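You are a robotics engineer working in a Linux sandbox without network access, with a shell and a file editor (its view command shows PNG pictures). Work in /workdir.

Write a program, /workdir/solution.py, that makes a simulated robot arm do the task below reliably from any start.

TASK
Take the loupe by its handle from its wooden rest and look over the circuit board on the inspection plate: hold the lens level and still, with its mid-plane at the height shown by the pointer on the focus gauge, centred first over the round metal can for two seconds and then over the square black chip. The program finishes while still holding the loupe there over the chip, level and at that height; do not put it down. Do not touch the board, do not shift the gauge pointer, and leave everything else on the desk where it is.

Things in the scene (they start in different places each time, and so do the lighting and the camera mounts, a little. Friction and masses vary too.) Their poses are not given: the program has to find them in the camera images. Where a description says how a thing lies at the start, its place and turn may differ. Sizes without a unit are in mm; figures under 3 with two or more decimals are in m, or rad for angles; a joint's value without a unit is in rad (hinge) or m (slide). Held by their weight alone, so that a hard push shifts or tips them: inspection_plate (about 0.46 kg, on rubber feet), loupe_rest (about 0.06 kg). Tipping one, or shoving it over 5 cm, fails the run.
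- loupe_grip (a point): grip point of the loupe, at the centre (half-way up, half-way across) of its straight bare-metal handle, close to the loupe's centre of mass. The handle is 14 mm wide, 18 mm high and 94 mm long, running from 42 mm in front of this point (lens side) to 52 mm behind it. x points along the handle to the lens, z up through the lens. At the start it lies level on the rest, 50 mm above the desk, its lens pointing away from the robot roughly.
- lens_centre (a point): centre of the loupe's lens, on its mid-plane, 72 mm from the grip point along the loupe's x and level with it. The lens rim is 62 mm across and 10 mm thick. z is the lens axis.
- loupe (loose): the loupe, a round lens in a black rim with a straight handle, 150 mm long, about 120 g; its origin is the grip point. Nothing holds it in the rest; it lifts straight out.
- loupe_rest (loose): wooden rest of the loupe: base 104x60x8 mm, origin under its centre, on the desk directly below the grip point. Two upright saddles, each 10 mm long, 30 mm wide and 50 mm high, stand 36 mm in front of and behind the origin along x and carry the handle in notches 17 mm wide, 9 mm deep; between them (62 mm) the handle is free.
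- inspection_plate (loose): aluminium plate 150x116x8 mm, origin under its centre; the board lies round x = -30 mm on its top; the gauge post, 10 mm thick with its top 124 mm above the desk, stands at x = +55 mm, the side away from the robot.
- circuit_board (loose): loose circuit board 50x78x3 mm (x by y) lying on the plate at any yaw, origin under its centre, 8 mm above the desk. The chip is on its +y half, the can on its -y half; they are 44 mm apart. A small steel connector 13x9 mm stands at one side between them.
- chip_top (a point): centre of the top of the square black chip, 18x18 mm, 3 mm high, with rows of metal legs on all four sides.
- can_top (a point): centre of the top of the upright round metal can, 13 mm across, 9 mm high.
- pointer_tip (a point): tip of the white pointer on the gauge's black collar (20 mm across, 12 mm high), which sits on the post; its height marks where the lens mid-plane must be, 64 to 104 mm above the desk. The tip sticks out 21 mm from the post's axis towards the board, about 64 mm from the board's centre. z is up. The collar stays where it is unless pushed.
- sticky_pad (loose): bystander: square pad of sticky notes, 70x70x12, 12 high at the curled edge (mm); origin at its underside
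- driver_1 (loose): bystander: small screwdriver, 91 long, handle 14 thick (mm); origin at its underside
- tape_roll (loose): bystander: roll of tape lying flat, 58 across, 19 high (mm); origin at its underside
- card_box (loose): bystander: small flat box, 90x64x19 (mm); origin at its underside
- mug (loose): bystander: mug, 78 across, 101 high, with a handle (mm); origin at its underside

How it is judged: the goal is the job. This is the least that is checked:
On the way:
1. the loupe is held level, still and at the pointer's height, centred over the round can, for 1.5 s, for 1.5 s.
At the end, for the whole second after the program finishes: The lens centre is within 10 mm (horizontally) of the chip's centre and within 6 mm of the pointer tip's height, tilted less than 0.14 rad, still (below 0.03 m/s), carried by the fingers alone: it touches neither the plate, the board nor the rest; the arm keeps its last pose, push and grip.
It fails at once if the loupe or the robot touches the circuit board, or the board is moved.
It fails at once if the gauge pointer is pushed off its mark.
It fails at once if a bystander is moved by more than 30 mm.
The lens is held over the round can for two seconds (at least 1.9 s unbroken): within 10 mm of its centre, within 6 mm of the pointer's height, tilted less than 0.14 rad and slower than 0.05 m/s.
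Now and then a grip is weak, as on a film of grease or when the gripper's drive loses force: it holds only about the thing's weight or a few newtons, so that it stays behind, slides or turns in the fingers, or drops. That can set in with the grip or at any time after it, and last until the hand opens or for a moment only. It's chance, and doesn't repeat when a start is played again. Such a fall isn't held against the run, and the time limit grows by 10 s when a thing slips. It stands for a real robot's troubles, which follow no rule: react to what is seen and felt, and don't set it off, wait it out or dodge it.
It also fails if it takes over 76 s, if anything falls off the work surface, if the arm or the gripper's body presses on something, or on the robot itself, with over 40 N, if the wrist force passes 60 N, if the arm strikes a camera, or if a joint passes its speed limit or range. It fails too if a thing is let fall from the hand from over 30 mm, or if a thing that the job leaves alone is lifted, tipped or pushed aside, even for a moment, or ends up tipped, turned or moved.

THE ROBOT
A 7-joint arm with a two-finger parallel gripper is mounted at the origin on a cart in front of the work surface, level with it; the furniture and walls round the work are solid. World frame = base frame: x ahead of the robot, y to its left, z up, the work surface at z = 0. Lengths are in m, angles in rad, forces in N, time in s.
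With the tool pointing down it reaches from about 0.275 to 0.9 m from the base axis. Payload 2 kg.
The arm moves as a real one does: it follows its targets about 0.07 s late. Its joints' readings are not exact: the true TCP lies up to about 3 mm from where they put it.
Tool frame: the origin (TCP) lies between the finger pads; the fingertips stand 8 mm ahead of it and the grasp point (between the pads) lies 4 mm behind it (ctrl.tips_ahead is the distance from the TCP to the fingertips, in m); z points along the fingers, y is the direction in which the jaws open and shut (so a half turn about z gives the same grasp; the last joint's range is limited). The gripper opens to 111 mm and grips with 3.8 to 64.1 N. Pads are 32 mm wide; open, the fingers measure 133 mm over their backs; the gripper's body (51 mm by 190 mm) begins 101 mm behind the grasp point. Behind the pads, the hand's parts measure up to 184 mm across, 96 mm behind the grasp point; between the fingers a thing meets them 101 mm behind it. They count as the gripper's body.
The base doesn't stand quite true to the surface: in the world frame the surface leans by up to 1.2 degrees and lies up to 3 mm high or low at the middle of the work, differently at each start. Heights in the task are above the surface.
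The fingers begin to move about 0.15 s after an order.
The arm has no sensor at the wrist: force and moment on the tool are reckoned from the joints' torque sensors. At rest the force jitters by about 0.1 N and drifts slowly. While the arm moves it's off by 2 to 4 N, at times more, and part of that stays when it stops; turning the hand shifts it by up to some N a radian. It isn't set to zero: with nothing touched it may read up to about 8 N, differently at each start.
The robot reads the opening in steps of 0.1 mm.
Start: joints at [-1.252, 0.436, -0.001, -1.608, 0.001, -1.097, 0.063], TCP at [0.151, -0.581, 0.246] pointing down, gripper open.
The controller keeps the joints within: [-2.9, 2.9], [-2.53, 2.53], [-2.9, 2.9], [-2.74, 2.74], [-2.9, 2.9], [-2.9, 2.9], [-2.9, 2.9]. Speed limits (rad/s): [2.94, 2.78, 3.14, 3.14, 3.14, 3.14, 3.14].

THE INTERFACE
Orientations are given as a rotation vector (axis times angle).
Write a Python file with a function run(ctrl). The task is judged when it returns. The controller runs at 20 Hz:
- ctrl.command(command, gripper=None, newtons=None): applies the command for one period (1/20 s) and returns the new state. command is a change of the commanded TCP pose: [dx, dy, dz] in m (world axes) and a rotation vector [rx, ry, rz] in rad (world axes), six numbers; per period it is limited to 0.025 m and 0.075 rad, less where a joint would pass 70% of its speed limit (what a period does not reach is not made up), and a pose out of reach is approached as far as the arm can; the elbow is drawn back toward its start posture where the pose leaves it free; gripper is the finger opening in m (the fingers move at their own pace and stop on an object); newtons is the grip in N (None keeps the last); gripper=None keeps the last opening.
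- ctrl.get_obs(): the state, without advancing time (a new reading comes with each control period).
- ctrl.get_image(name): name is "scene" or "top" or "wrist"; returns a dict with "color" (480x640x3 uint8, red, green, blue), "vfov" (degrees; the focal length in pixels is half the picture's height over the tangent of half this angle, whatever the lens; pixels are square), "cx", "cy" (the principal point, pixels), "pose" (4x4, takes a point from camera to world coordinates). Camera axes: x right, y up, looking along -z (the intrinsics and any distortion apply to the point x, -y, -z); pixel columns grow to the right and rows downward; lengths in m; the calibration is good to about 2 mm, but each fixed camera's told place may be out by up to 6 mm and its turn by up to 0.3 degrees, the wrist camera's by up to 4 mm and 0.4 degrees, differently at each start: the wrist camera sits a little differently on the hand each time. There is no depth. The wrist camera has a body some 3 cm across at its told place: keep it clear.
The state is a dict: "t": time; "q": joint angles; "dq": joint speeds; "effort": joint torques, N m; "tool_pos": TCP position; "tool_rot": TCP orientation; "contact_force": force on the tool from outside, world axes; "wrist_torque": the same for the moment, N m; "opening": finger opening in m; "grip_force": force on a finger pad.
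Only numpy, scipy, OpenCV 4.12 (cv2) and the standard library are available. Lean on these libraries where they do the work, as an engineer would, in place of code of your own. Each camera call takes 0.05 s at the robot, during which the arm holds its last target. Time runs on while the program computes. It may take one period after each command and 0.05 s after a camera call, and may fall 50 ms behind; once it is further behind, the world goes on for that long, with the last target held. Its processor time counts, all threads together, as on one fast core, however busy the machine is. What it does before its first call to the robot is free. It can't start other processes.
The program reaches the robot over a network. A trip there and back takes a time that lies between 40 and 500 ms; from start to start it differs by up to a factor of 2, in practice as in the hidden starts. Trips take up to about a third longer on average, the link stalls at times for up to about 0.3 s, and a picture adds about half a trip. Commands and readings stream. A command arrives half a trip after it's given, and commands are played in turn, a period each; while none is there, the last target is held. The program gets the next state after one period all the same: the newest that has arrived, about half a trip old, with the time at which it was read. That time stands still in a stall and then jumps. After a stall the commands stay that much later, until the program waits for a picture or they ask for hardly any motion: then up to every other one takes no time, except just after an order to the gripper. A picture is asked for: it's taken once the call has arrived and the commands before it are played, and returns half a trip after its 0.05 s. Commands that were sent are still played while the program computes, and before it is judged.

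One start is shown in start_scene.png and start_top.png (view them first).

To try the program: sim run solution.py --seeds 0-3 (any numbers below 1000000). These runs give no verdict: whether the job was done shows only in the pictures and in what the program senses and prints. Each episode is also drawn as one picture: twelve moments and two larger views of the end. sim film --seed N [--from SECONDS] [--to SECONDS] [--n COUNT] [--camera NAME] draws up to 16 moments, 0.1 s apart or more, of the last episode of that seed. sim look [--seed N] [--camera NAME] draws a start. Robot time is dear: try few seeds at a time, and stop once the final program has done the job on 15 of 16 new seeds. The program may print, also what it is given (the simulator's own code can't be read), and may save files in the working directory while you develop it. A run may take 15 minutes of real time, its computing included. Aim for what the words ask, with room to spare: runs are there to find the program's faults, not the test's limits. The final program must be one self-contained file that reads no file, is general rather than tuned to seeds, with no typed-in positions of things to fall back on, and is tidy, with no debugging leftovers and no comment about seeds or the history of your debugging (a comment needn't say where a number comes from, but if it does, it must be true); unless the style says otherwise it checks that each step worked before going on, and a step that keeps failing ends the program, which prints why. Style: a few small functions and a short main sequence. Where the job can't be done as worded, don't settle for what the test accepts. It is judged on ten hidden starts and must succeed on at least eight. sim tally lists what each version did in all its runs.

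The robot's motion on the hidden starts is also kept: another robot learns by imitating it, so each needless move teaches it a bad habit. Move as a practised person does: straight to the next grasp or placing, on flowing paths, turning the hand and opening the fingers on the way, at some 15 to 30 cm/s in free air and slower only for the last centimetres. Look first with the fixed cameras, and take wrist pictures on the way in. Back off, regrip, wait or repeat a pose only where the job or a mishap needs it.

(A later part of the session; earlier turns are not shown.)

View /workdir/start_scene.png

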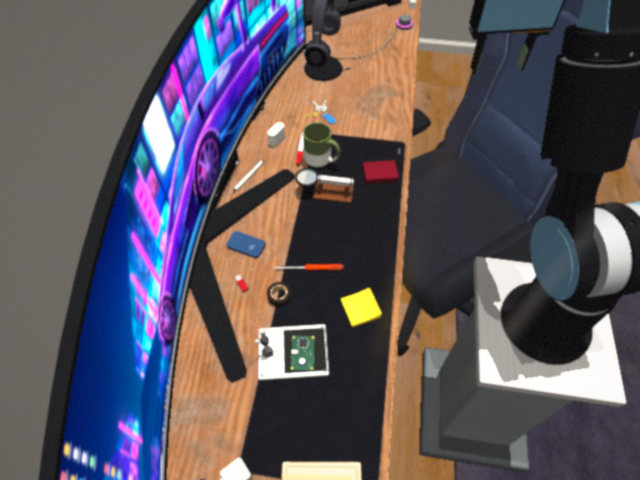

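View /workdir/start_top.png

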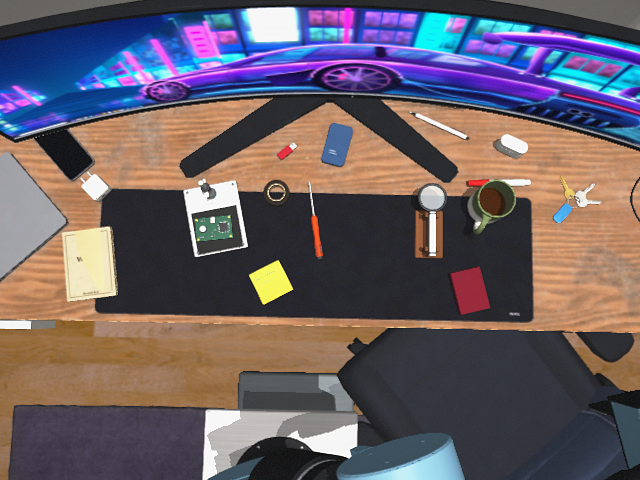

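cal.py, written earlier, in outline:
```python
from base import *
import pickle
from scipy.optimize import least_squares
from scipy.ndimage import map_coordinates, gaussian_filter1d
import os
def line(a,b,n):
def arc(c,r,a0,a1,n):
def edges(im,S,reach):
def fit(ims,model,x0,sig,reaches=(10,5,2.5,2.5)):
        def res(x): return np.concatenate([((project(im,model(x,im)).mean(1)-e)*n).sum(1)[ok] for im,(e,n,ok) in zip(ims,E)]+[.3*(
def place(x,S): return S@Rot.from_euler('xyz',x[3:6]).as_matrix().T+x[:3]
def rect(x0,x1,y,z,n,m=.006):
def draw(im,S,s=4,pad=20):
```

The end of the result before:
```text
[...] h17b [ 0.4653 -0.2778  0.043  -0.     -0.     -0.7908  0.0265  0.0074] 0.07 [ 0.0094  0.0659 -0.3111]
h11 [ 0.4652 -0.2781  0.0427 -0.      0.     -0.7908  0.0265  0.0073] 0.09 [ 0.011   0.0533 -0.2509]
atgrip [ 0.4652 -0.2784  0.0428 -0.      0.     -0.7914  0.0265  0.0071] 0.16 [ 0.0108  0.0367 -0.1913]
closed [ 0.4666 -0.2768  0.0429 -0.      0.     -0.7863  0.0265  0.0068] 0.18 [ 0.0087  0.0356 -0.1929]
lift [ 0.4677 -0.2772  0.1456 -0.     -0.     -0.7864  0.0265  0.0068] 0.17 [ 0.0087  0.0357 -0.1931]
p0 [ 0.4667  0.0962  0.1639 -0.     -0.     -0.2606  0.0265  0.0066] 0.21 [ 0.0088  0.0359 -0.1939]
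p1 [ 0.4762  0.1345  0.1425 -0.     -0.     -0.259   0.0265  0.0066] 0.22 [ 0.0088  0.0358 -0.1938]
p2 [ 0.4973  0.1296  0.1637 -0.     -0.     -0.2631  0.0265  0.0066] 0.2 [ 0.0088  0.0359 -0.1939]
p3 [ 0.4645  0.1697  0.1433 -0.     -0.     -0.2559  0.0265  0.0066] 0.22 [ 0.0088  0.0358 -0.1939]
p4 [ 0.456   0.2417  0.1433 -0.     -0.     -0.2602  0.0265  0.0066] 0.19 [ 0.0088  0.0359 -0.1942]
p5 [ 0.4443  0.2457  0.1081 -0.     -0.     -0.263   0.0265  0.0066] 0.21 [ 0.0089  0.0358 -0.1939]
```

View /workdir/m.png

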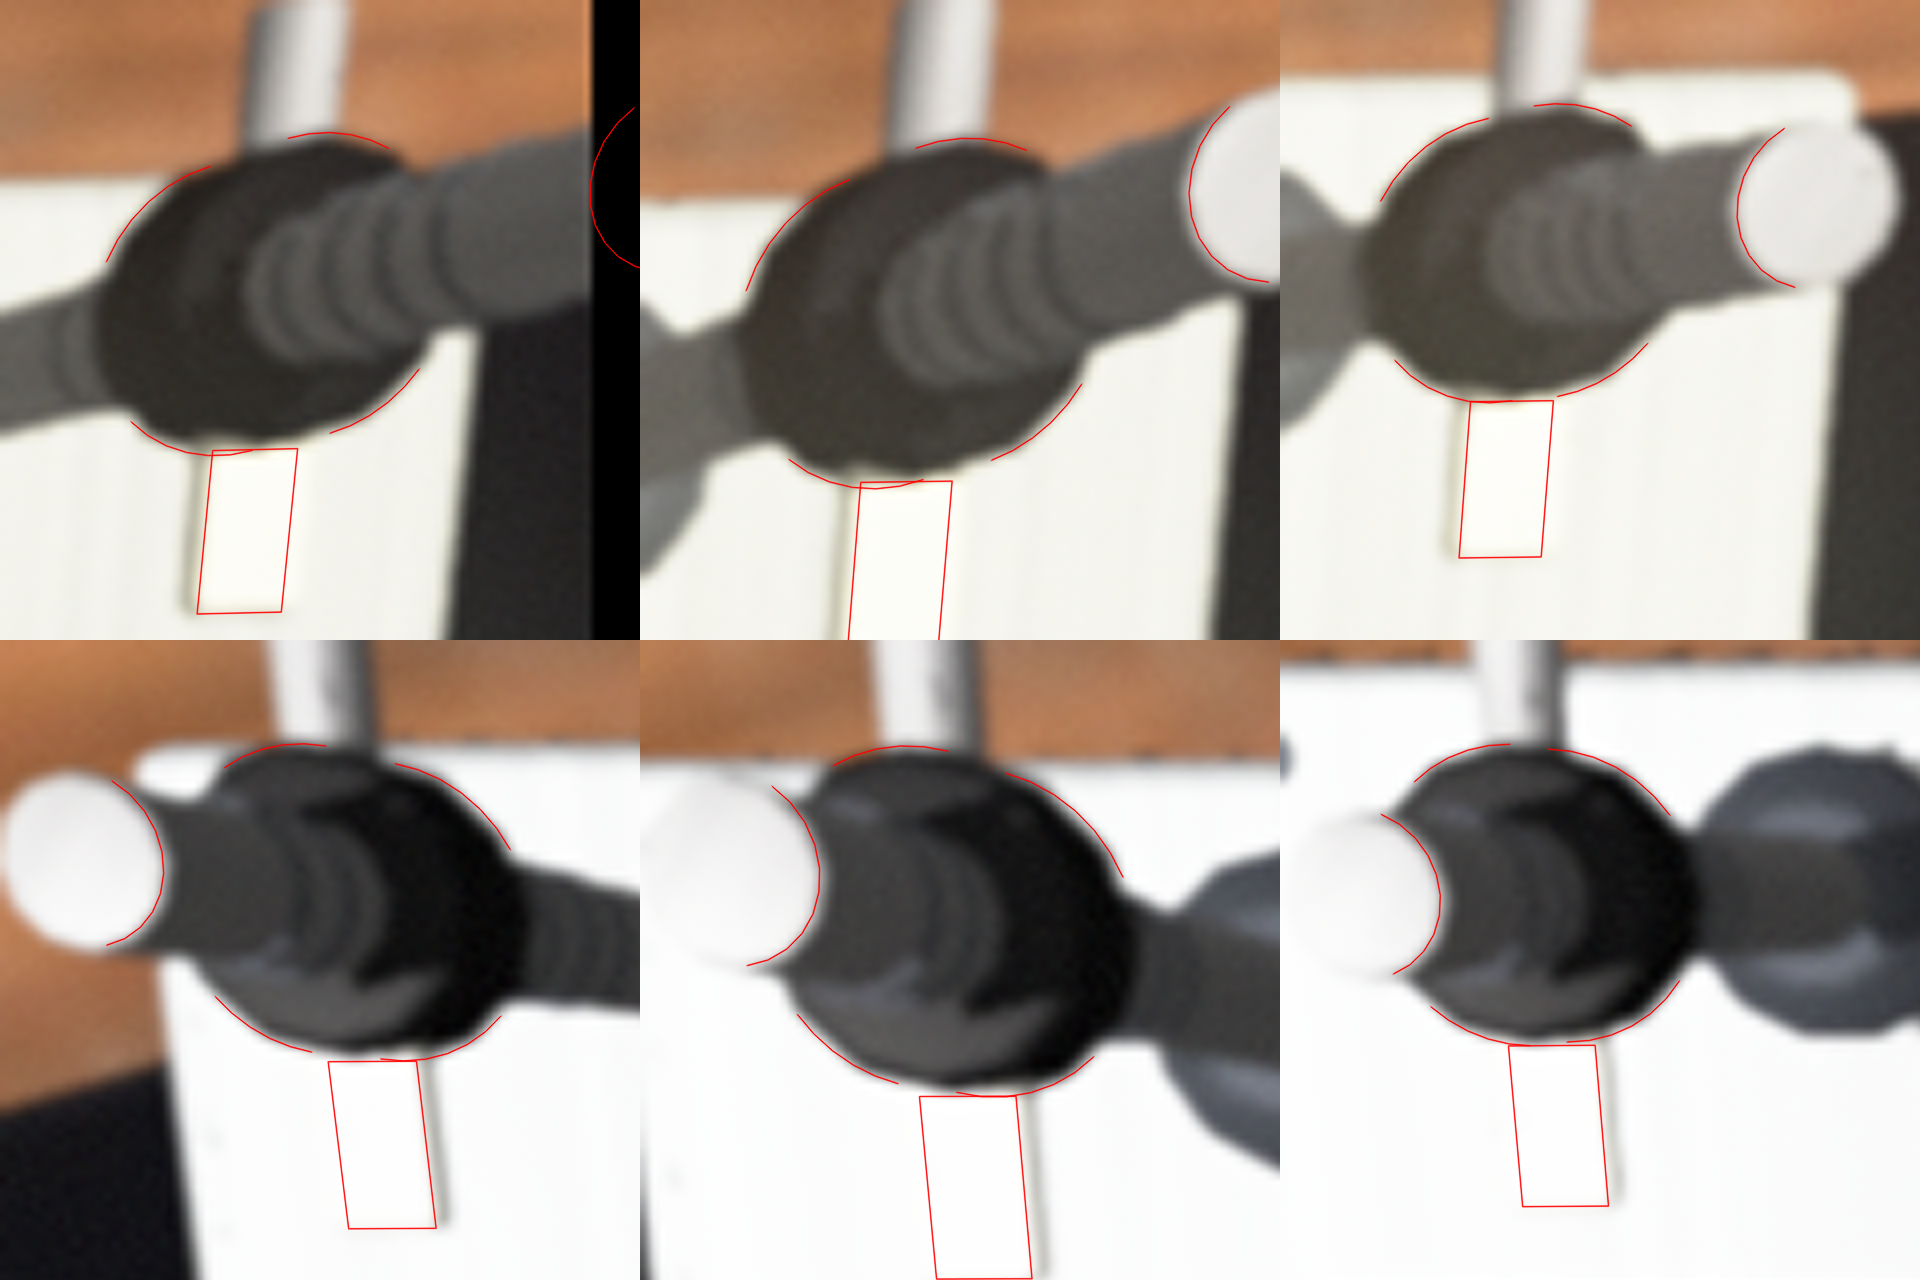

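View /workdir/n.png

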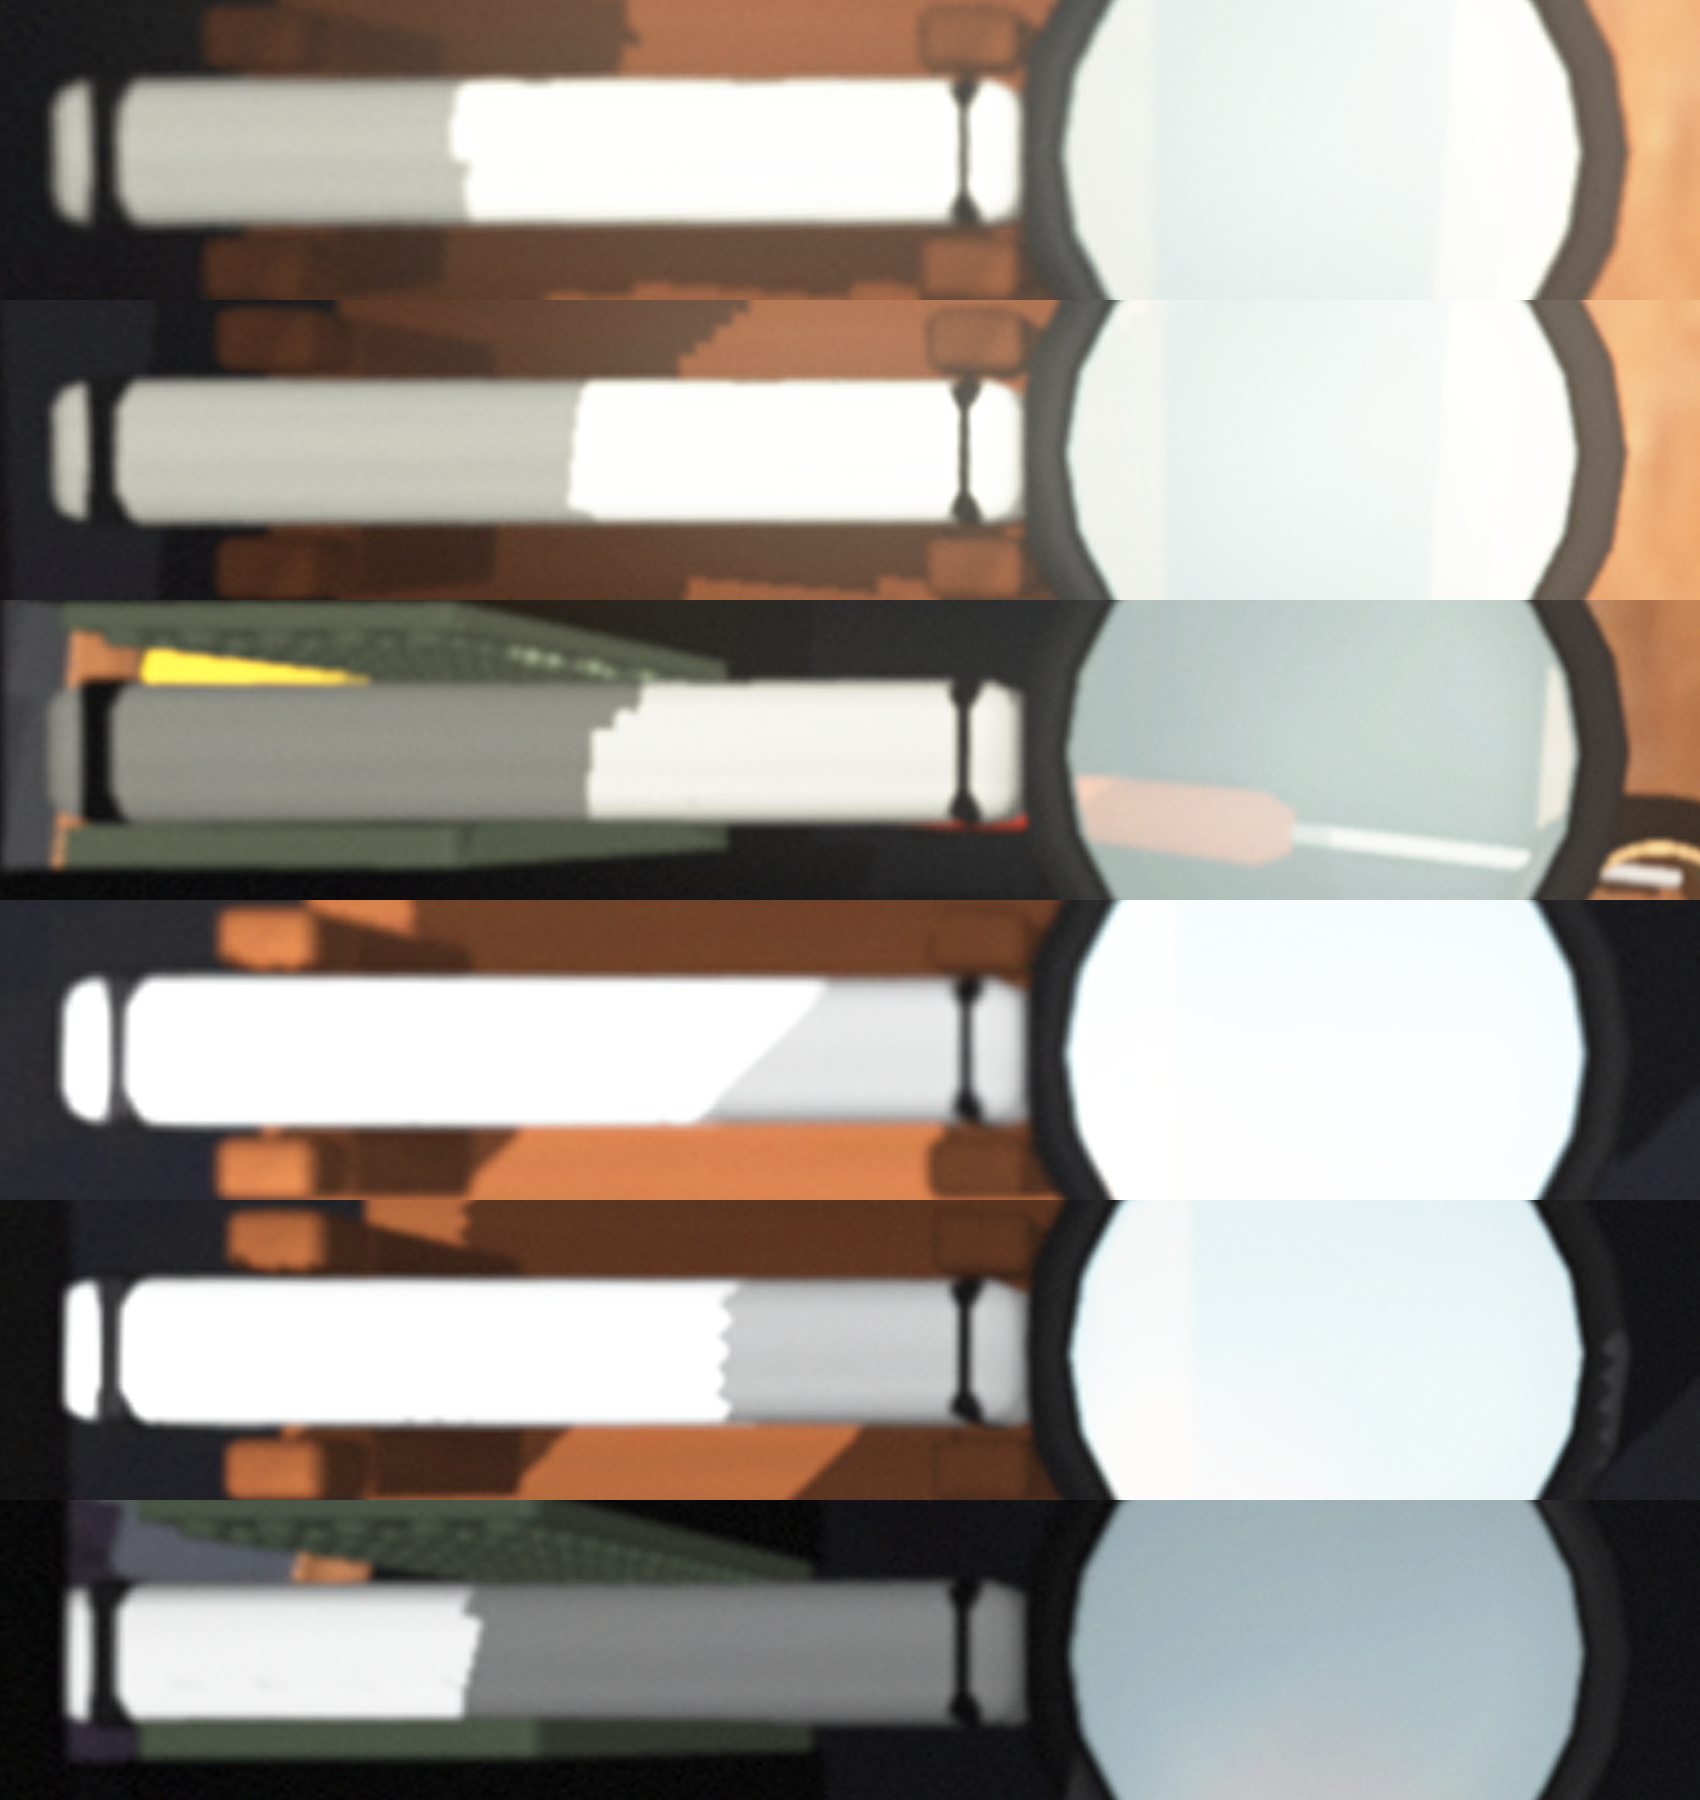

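```bash
cd /workdir; cat > cal4.py <<'E'
from cal import *
out=[]
for f,s in [('d/e2.pkl','d/s0.pkl'),('d/e3.pkl','d/s1.pkl')]:
    D,L=pickle.load(open(f,'rb'));A={d['tag']:d for d in D}
    S=pickle.load(open(s,'rb'));w=S['wrist'];o=w['obs']=S['obs']
    T=np.eye(4);T[:3,:3]=Rot.from_rotvec(o['tool_rot']).as_matrix();T[:3,3]=o['tool_pos'];M=np.linalg.inv(T)@w['pose']
    ims=[dict(d,pose=M,g=d['color'][...,1].astype('f')) for d in [w,A['h17b'],A['h11'],A['closed'],A['lift']]]
    def pads(x,im):
        y=im['obs']['opening']/2+x[3];z=x[4]
        return x[:3]+np.concatenate([line([.016,y,.004],[.016,y,z+.003],8),line([.014,y,z],[-.012,y,z],8),line([.016,-y,z+.003],[.016,-y,.004],8),line([-.012,-y,z],[.014,-y,z],8)])[:,::-1]
    best=None
    for z in (-.03,-.035,-.04,-.045):
      for rev in (1,-1):
        m=lambda x,im:pads(x,im)[:,::rev]
        x,r,E=fit(ims,m,[0,0,0,.003,z],[.003,.003,.003,.003,.01],(14,8,4,2));print(rev,x,len(r),(abs(r)<.5).sum())
        if best is None or (abs(r)<.5).sum()>best[0]: best=((abs(r)<.5).sum(),x)
    out.append(np.hstack([draw(im,pads(best[1],im),4,20)[:760,:900] for im in ims[1::2]]))
    for d in D[2:]: print(d['tag'],(d['obs']['tool_pos']-d['cmd'][0])*1e3, (Rot.from_rotvec(d['obs']['tool_rot'])*down(d['cmd'][1]).inv()).as_rotvec(), ((d['pose']@np.linalg.inv(M))[:3,3]-d['cmd'][0])*1e3)
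    print([(round(o['t'],2),round(o['opening']*1e3,1),round(o['grip_force'],1)) for p,o in L if .013<o['opening']<.0595][:22])
cv2.imwrite('m.png',np.vstack(out))
E
python3 cal4.py
```

View /workdir/m.png

```text
1 [-0.0034 -0.0029 -0.0005  0.0028 -0.0537] 160 160
-1 [-0.0026  0.0031  0.0006  0.0035 -0.0141] 48 30
1 [-0.0034 -0.0029 -0.0006  0.0028 -0.0537] 160 160
-1 [-0.0025  0.0026  0.0005  0.0041 -0.0206] 37 25
1 [-0.0034 -0.0029 -0.0006  0.0028 -0.0537] 160 160
-1 [ 0.005  -0.0007 -0.0006 -0.0045 -0.0603] 31 23
1 [-0.0034 -0.0029 -0.0006  0.0028 -0.0537] 160 160
-1 [ 0.003   0.0001 -0.0006 -0.0022 -0.0535] 31 24
h17 [-0.1417 -0.4534  0.3903] [-0.0012 -0.0001  0.0003] [-0.3028 -0.9129  0.4334]
h17b [-0.2615  0.0347  0.5613] [-0.0006  0.0001  0.0004] [ 0.1365 -0.8253  1.112 ]
h11 [-1.134  -0.2507 -1.5103] [-0.0014  0.0039  0.0005] [-1.5432  0.0166 -0.3654]
atgrip [ 0.1201 -0.1156  0.8476] [-0.0002 -0.0009  0.0001] [-0.8806 -0.286  -0.2813]
closed [0.4863 0.0644 0.8236] [ 0.     -0.0012  0.0003] [0.4716 0.056  0.8176]
lift [0.5515 0.2332 1.2893] [ 0.0007 -0.002   0.    ] [1.2642 0.4186 2.3431]
p0 [-0.5779 -2.48    0.3015] [-0.0004  0.0006 -0.005 ] [-0.0335 -0.5597  0.0757]
p1 [-1.1069 -2.7462 -1.1624] [-0.0004  0.0036 -0.0052] [-0.8728 -0.11    0.2504]
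p2 [0.63   0.4623 0.9399] [ 0.0007 -0.0015  0.0003] [0.6605 0.7499 0.7711]
p3 [-0.812  -1.6151  0.6594] [-0.0005  0.0001 -0.0027] [-0.5185  0.0744  0.8685]
p4 [-0.4513 -1.737   0.1501] [-0.0001  0.0005 -0.0038] [2.1871 3.6656 0.0551]
p5 [-0.9221  0.7012 -0.8627] [0.001  0.0031 0.0011] [-0.7173  0.8621  1.019 ]
endscene [-0.0032  0.0795  0.577 ] [ 0.0001 -0.0003  0.0003] [ 31.5008 578.0983 711.2346]
endtop [ 0.0142 -0.1151  0.6184] [-0.     -0.0004 -0.0001] [ -43.8348   24.0706 1067.6709]
[(7.95, 58.9, 0.0), (8.0, 50.1, 0.0), (8.04, 39.9, 0.0), (8.09, 26.2, 0.0), (8.14, 13.9, 30.1), (8.2, 13.9, 30.0), (8.24, 13.9, 30.0), (8.29, 13.9, 30.0), (8.36, 13.9, 30.0), (8.39, 13.9, 30.0), (8.43, 13.9, 30.0), (8.5, 13.9, 30.0), (8.53, 13.9, 30.0), (8.6, 13.9, 30.0), (8.66, 13.9, 30.0), (8.7, 13.9, 30.0), (8.75, 13.9, 30.0), (8.8, 13.9, 30.0), (9.27, 13.9, 30.0), (9.36, 13.9, 30.0), (9.41, 13.9, 30.0), (9.46, 13.9, 30.0)]
1 [-0.0005  0.0008 -0.0005 -0.     -0.0358] 71 49
-1 [ 0.007  -0.0011 -0.0006 -0.0012 -0.0482] 34 24
1 [-0.0006  0.0008 -0.0008  0.     -0.0435] 74 52
-1 [ 0.0074 -0.0009 -0.0006 -0.0015 -0.0521] 35 29
1 [-0.0047  0.0004 -0.0006  0.0028 -0.0526] 160 160
-1 [ 0.0073 -0.0009 -0.0006 -0.0015 -0.0521] 35 30
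1 [-0.0047  0.0004 -0.0005  0.0028 -0.0527] 160 160
-1 [ 0.0077 -0.0003 -0.0006 -0.0024 -0.0609] 33 30
h17 [-0.2839 -0.0112  0.0268] [-0.0009  0.0006  0.0009] [0.175  1.6011 0.5349]
h17b [-0.1079 -0.2771  0.0895] [-0.0004 -0.0002 -0.0004] [-0.5396 -1.2596  0.5595]
h11 [-0.9515  0.7135 -2.1215] [0.0022 0.0039 0.0004] [-1.1614  1.2492 -0.7025]
atgrip [-0.0726 -0.0951  0.326 ] [-0.0005 -0.0004  0.0001] [-0.9214  0.366  -0.6804]
closed [ 0.279  -0.3493  0.5228] [-0.0007 -0.0007  0.0001] [ 0.265  -0.3437  0.5112]
lift [ 0.6976 -0.3404  1.376 ] [-0.0013 -0.0026  0.    ] [ 1.3078 -0.6808  1.0252]
p0 [-0.2977  0.2948 -0.0768] [-0.0007 -0.0001  0.0019] [-0.5241  0.4903  0.5138]
p1 [-0.9337  1.808  -1.985 ] [-0.0011  0.0036  0.0041] [-1.3936  0.1927 -0.7273]
p2 [ 0.8541 -0.881   0.4792] [ 0.0001 -0.0013 -0.0021] [0.3532 0.4634 0.172 ]
p3 [-1.351   0.9282 -0.4745] [-0.0006  0.0015  0.0026] [-1.4807  1.2529  0.1702]
p4 [-0.5502  2.1379 -0.4652] [0.0007 0.0004 0.0032] [ 0.8067 -2.1818  0.1811]
p5 [-1.6845 -0.4046 -1.9579] [-0.0027  0.0038  0.001 ] [-1.153  -0.8243 -0.0161]
endscene [ 0.0174 -0.2848  0.2245] [-0.     -0.0004 -0.0004] [-26.3821 169.6344 723.3652]
endtop [ 0.0704 -0.2377  0.2525] [ 0.0001 -0.0004 -0.0005] [ -95.7097 -375.9831 1092.6174]
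[(6.51, 53.7, 0.0), (6.55, 44.2, 0.0), (6.62, 26.2, 0.0), (6.65, 16.8, 0.4), (6.67, 13.9, 30.0), (6.77, 13.9, 30.0), (6.82, 13.9, 30.0), (6.86, 13.9, 30.0), (6.9, 13.9, 30.0), (6.92, 13.9, 30.0), (7.02, 13.9, 30.0), (7.07, 13.9, 30.0), (7.12, 13.9, 30.0), (7.16, 13.9, 30.0), (7.21, 13.9, 30.0), (7.26, 13.9, 30.0), (7.28, 13.9, 30.0), (7.81, 13.9, 30.0), (7.86, 13.9, 30.0), (7.9, 13.9, 30.0), (7.96, 13.9, 30.0), (8.02, 13.9, 30.0)]
```

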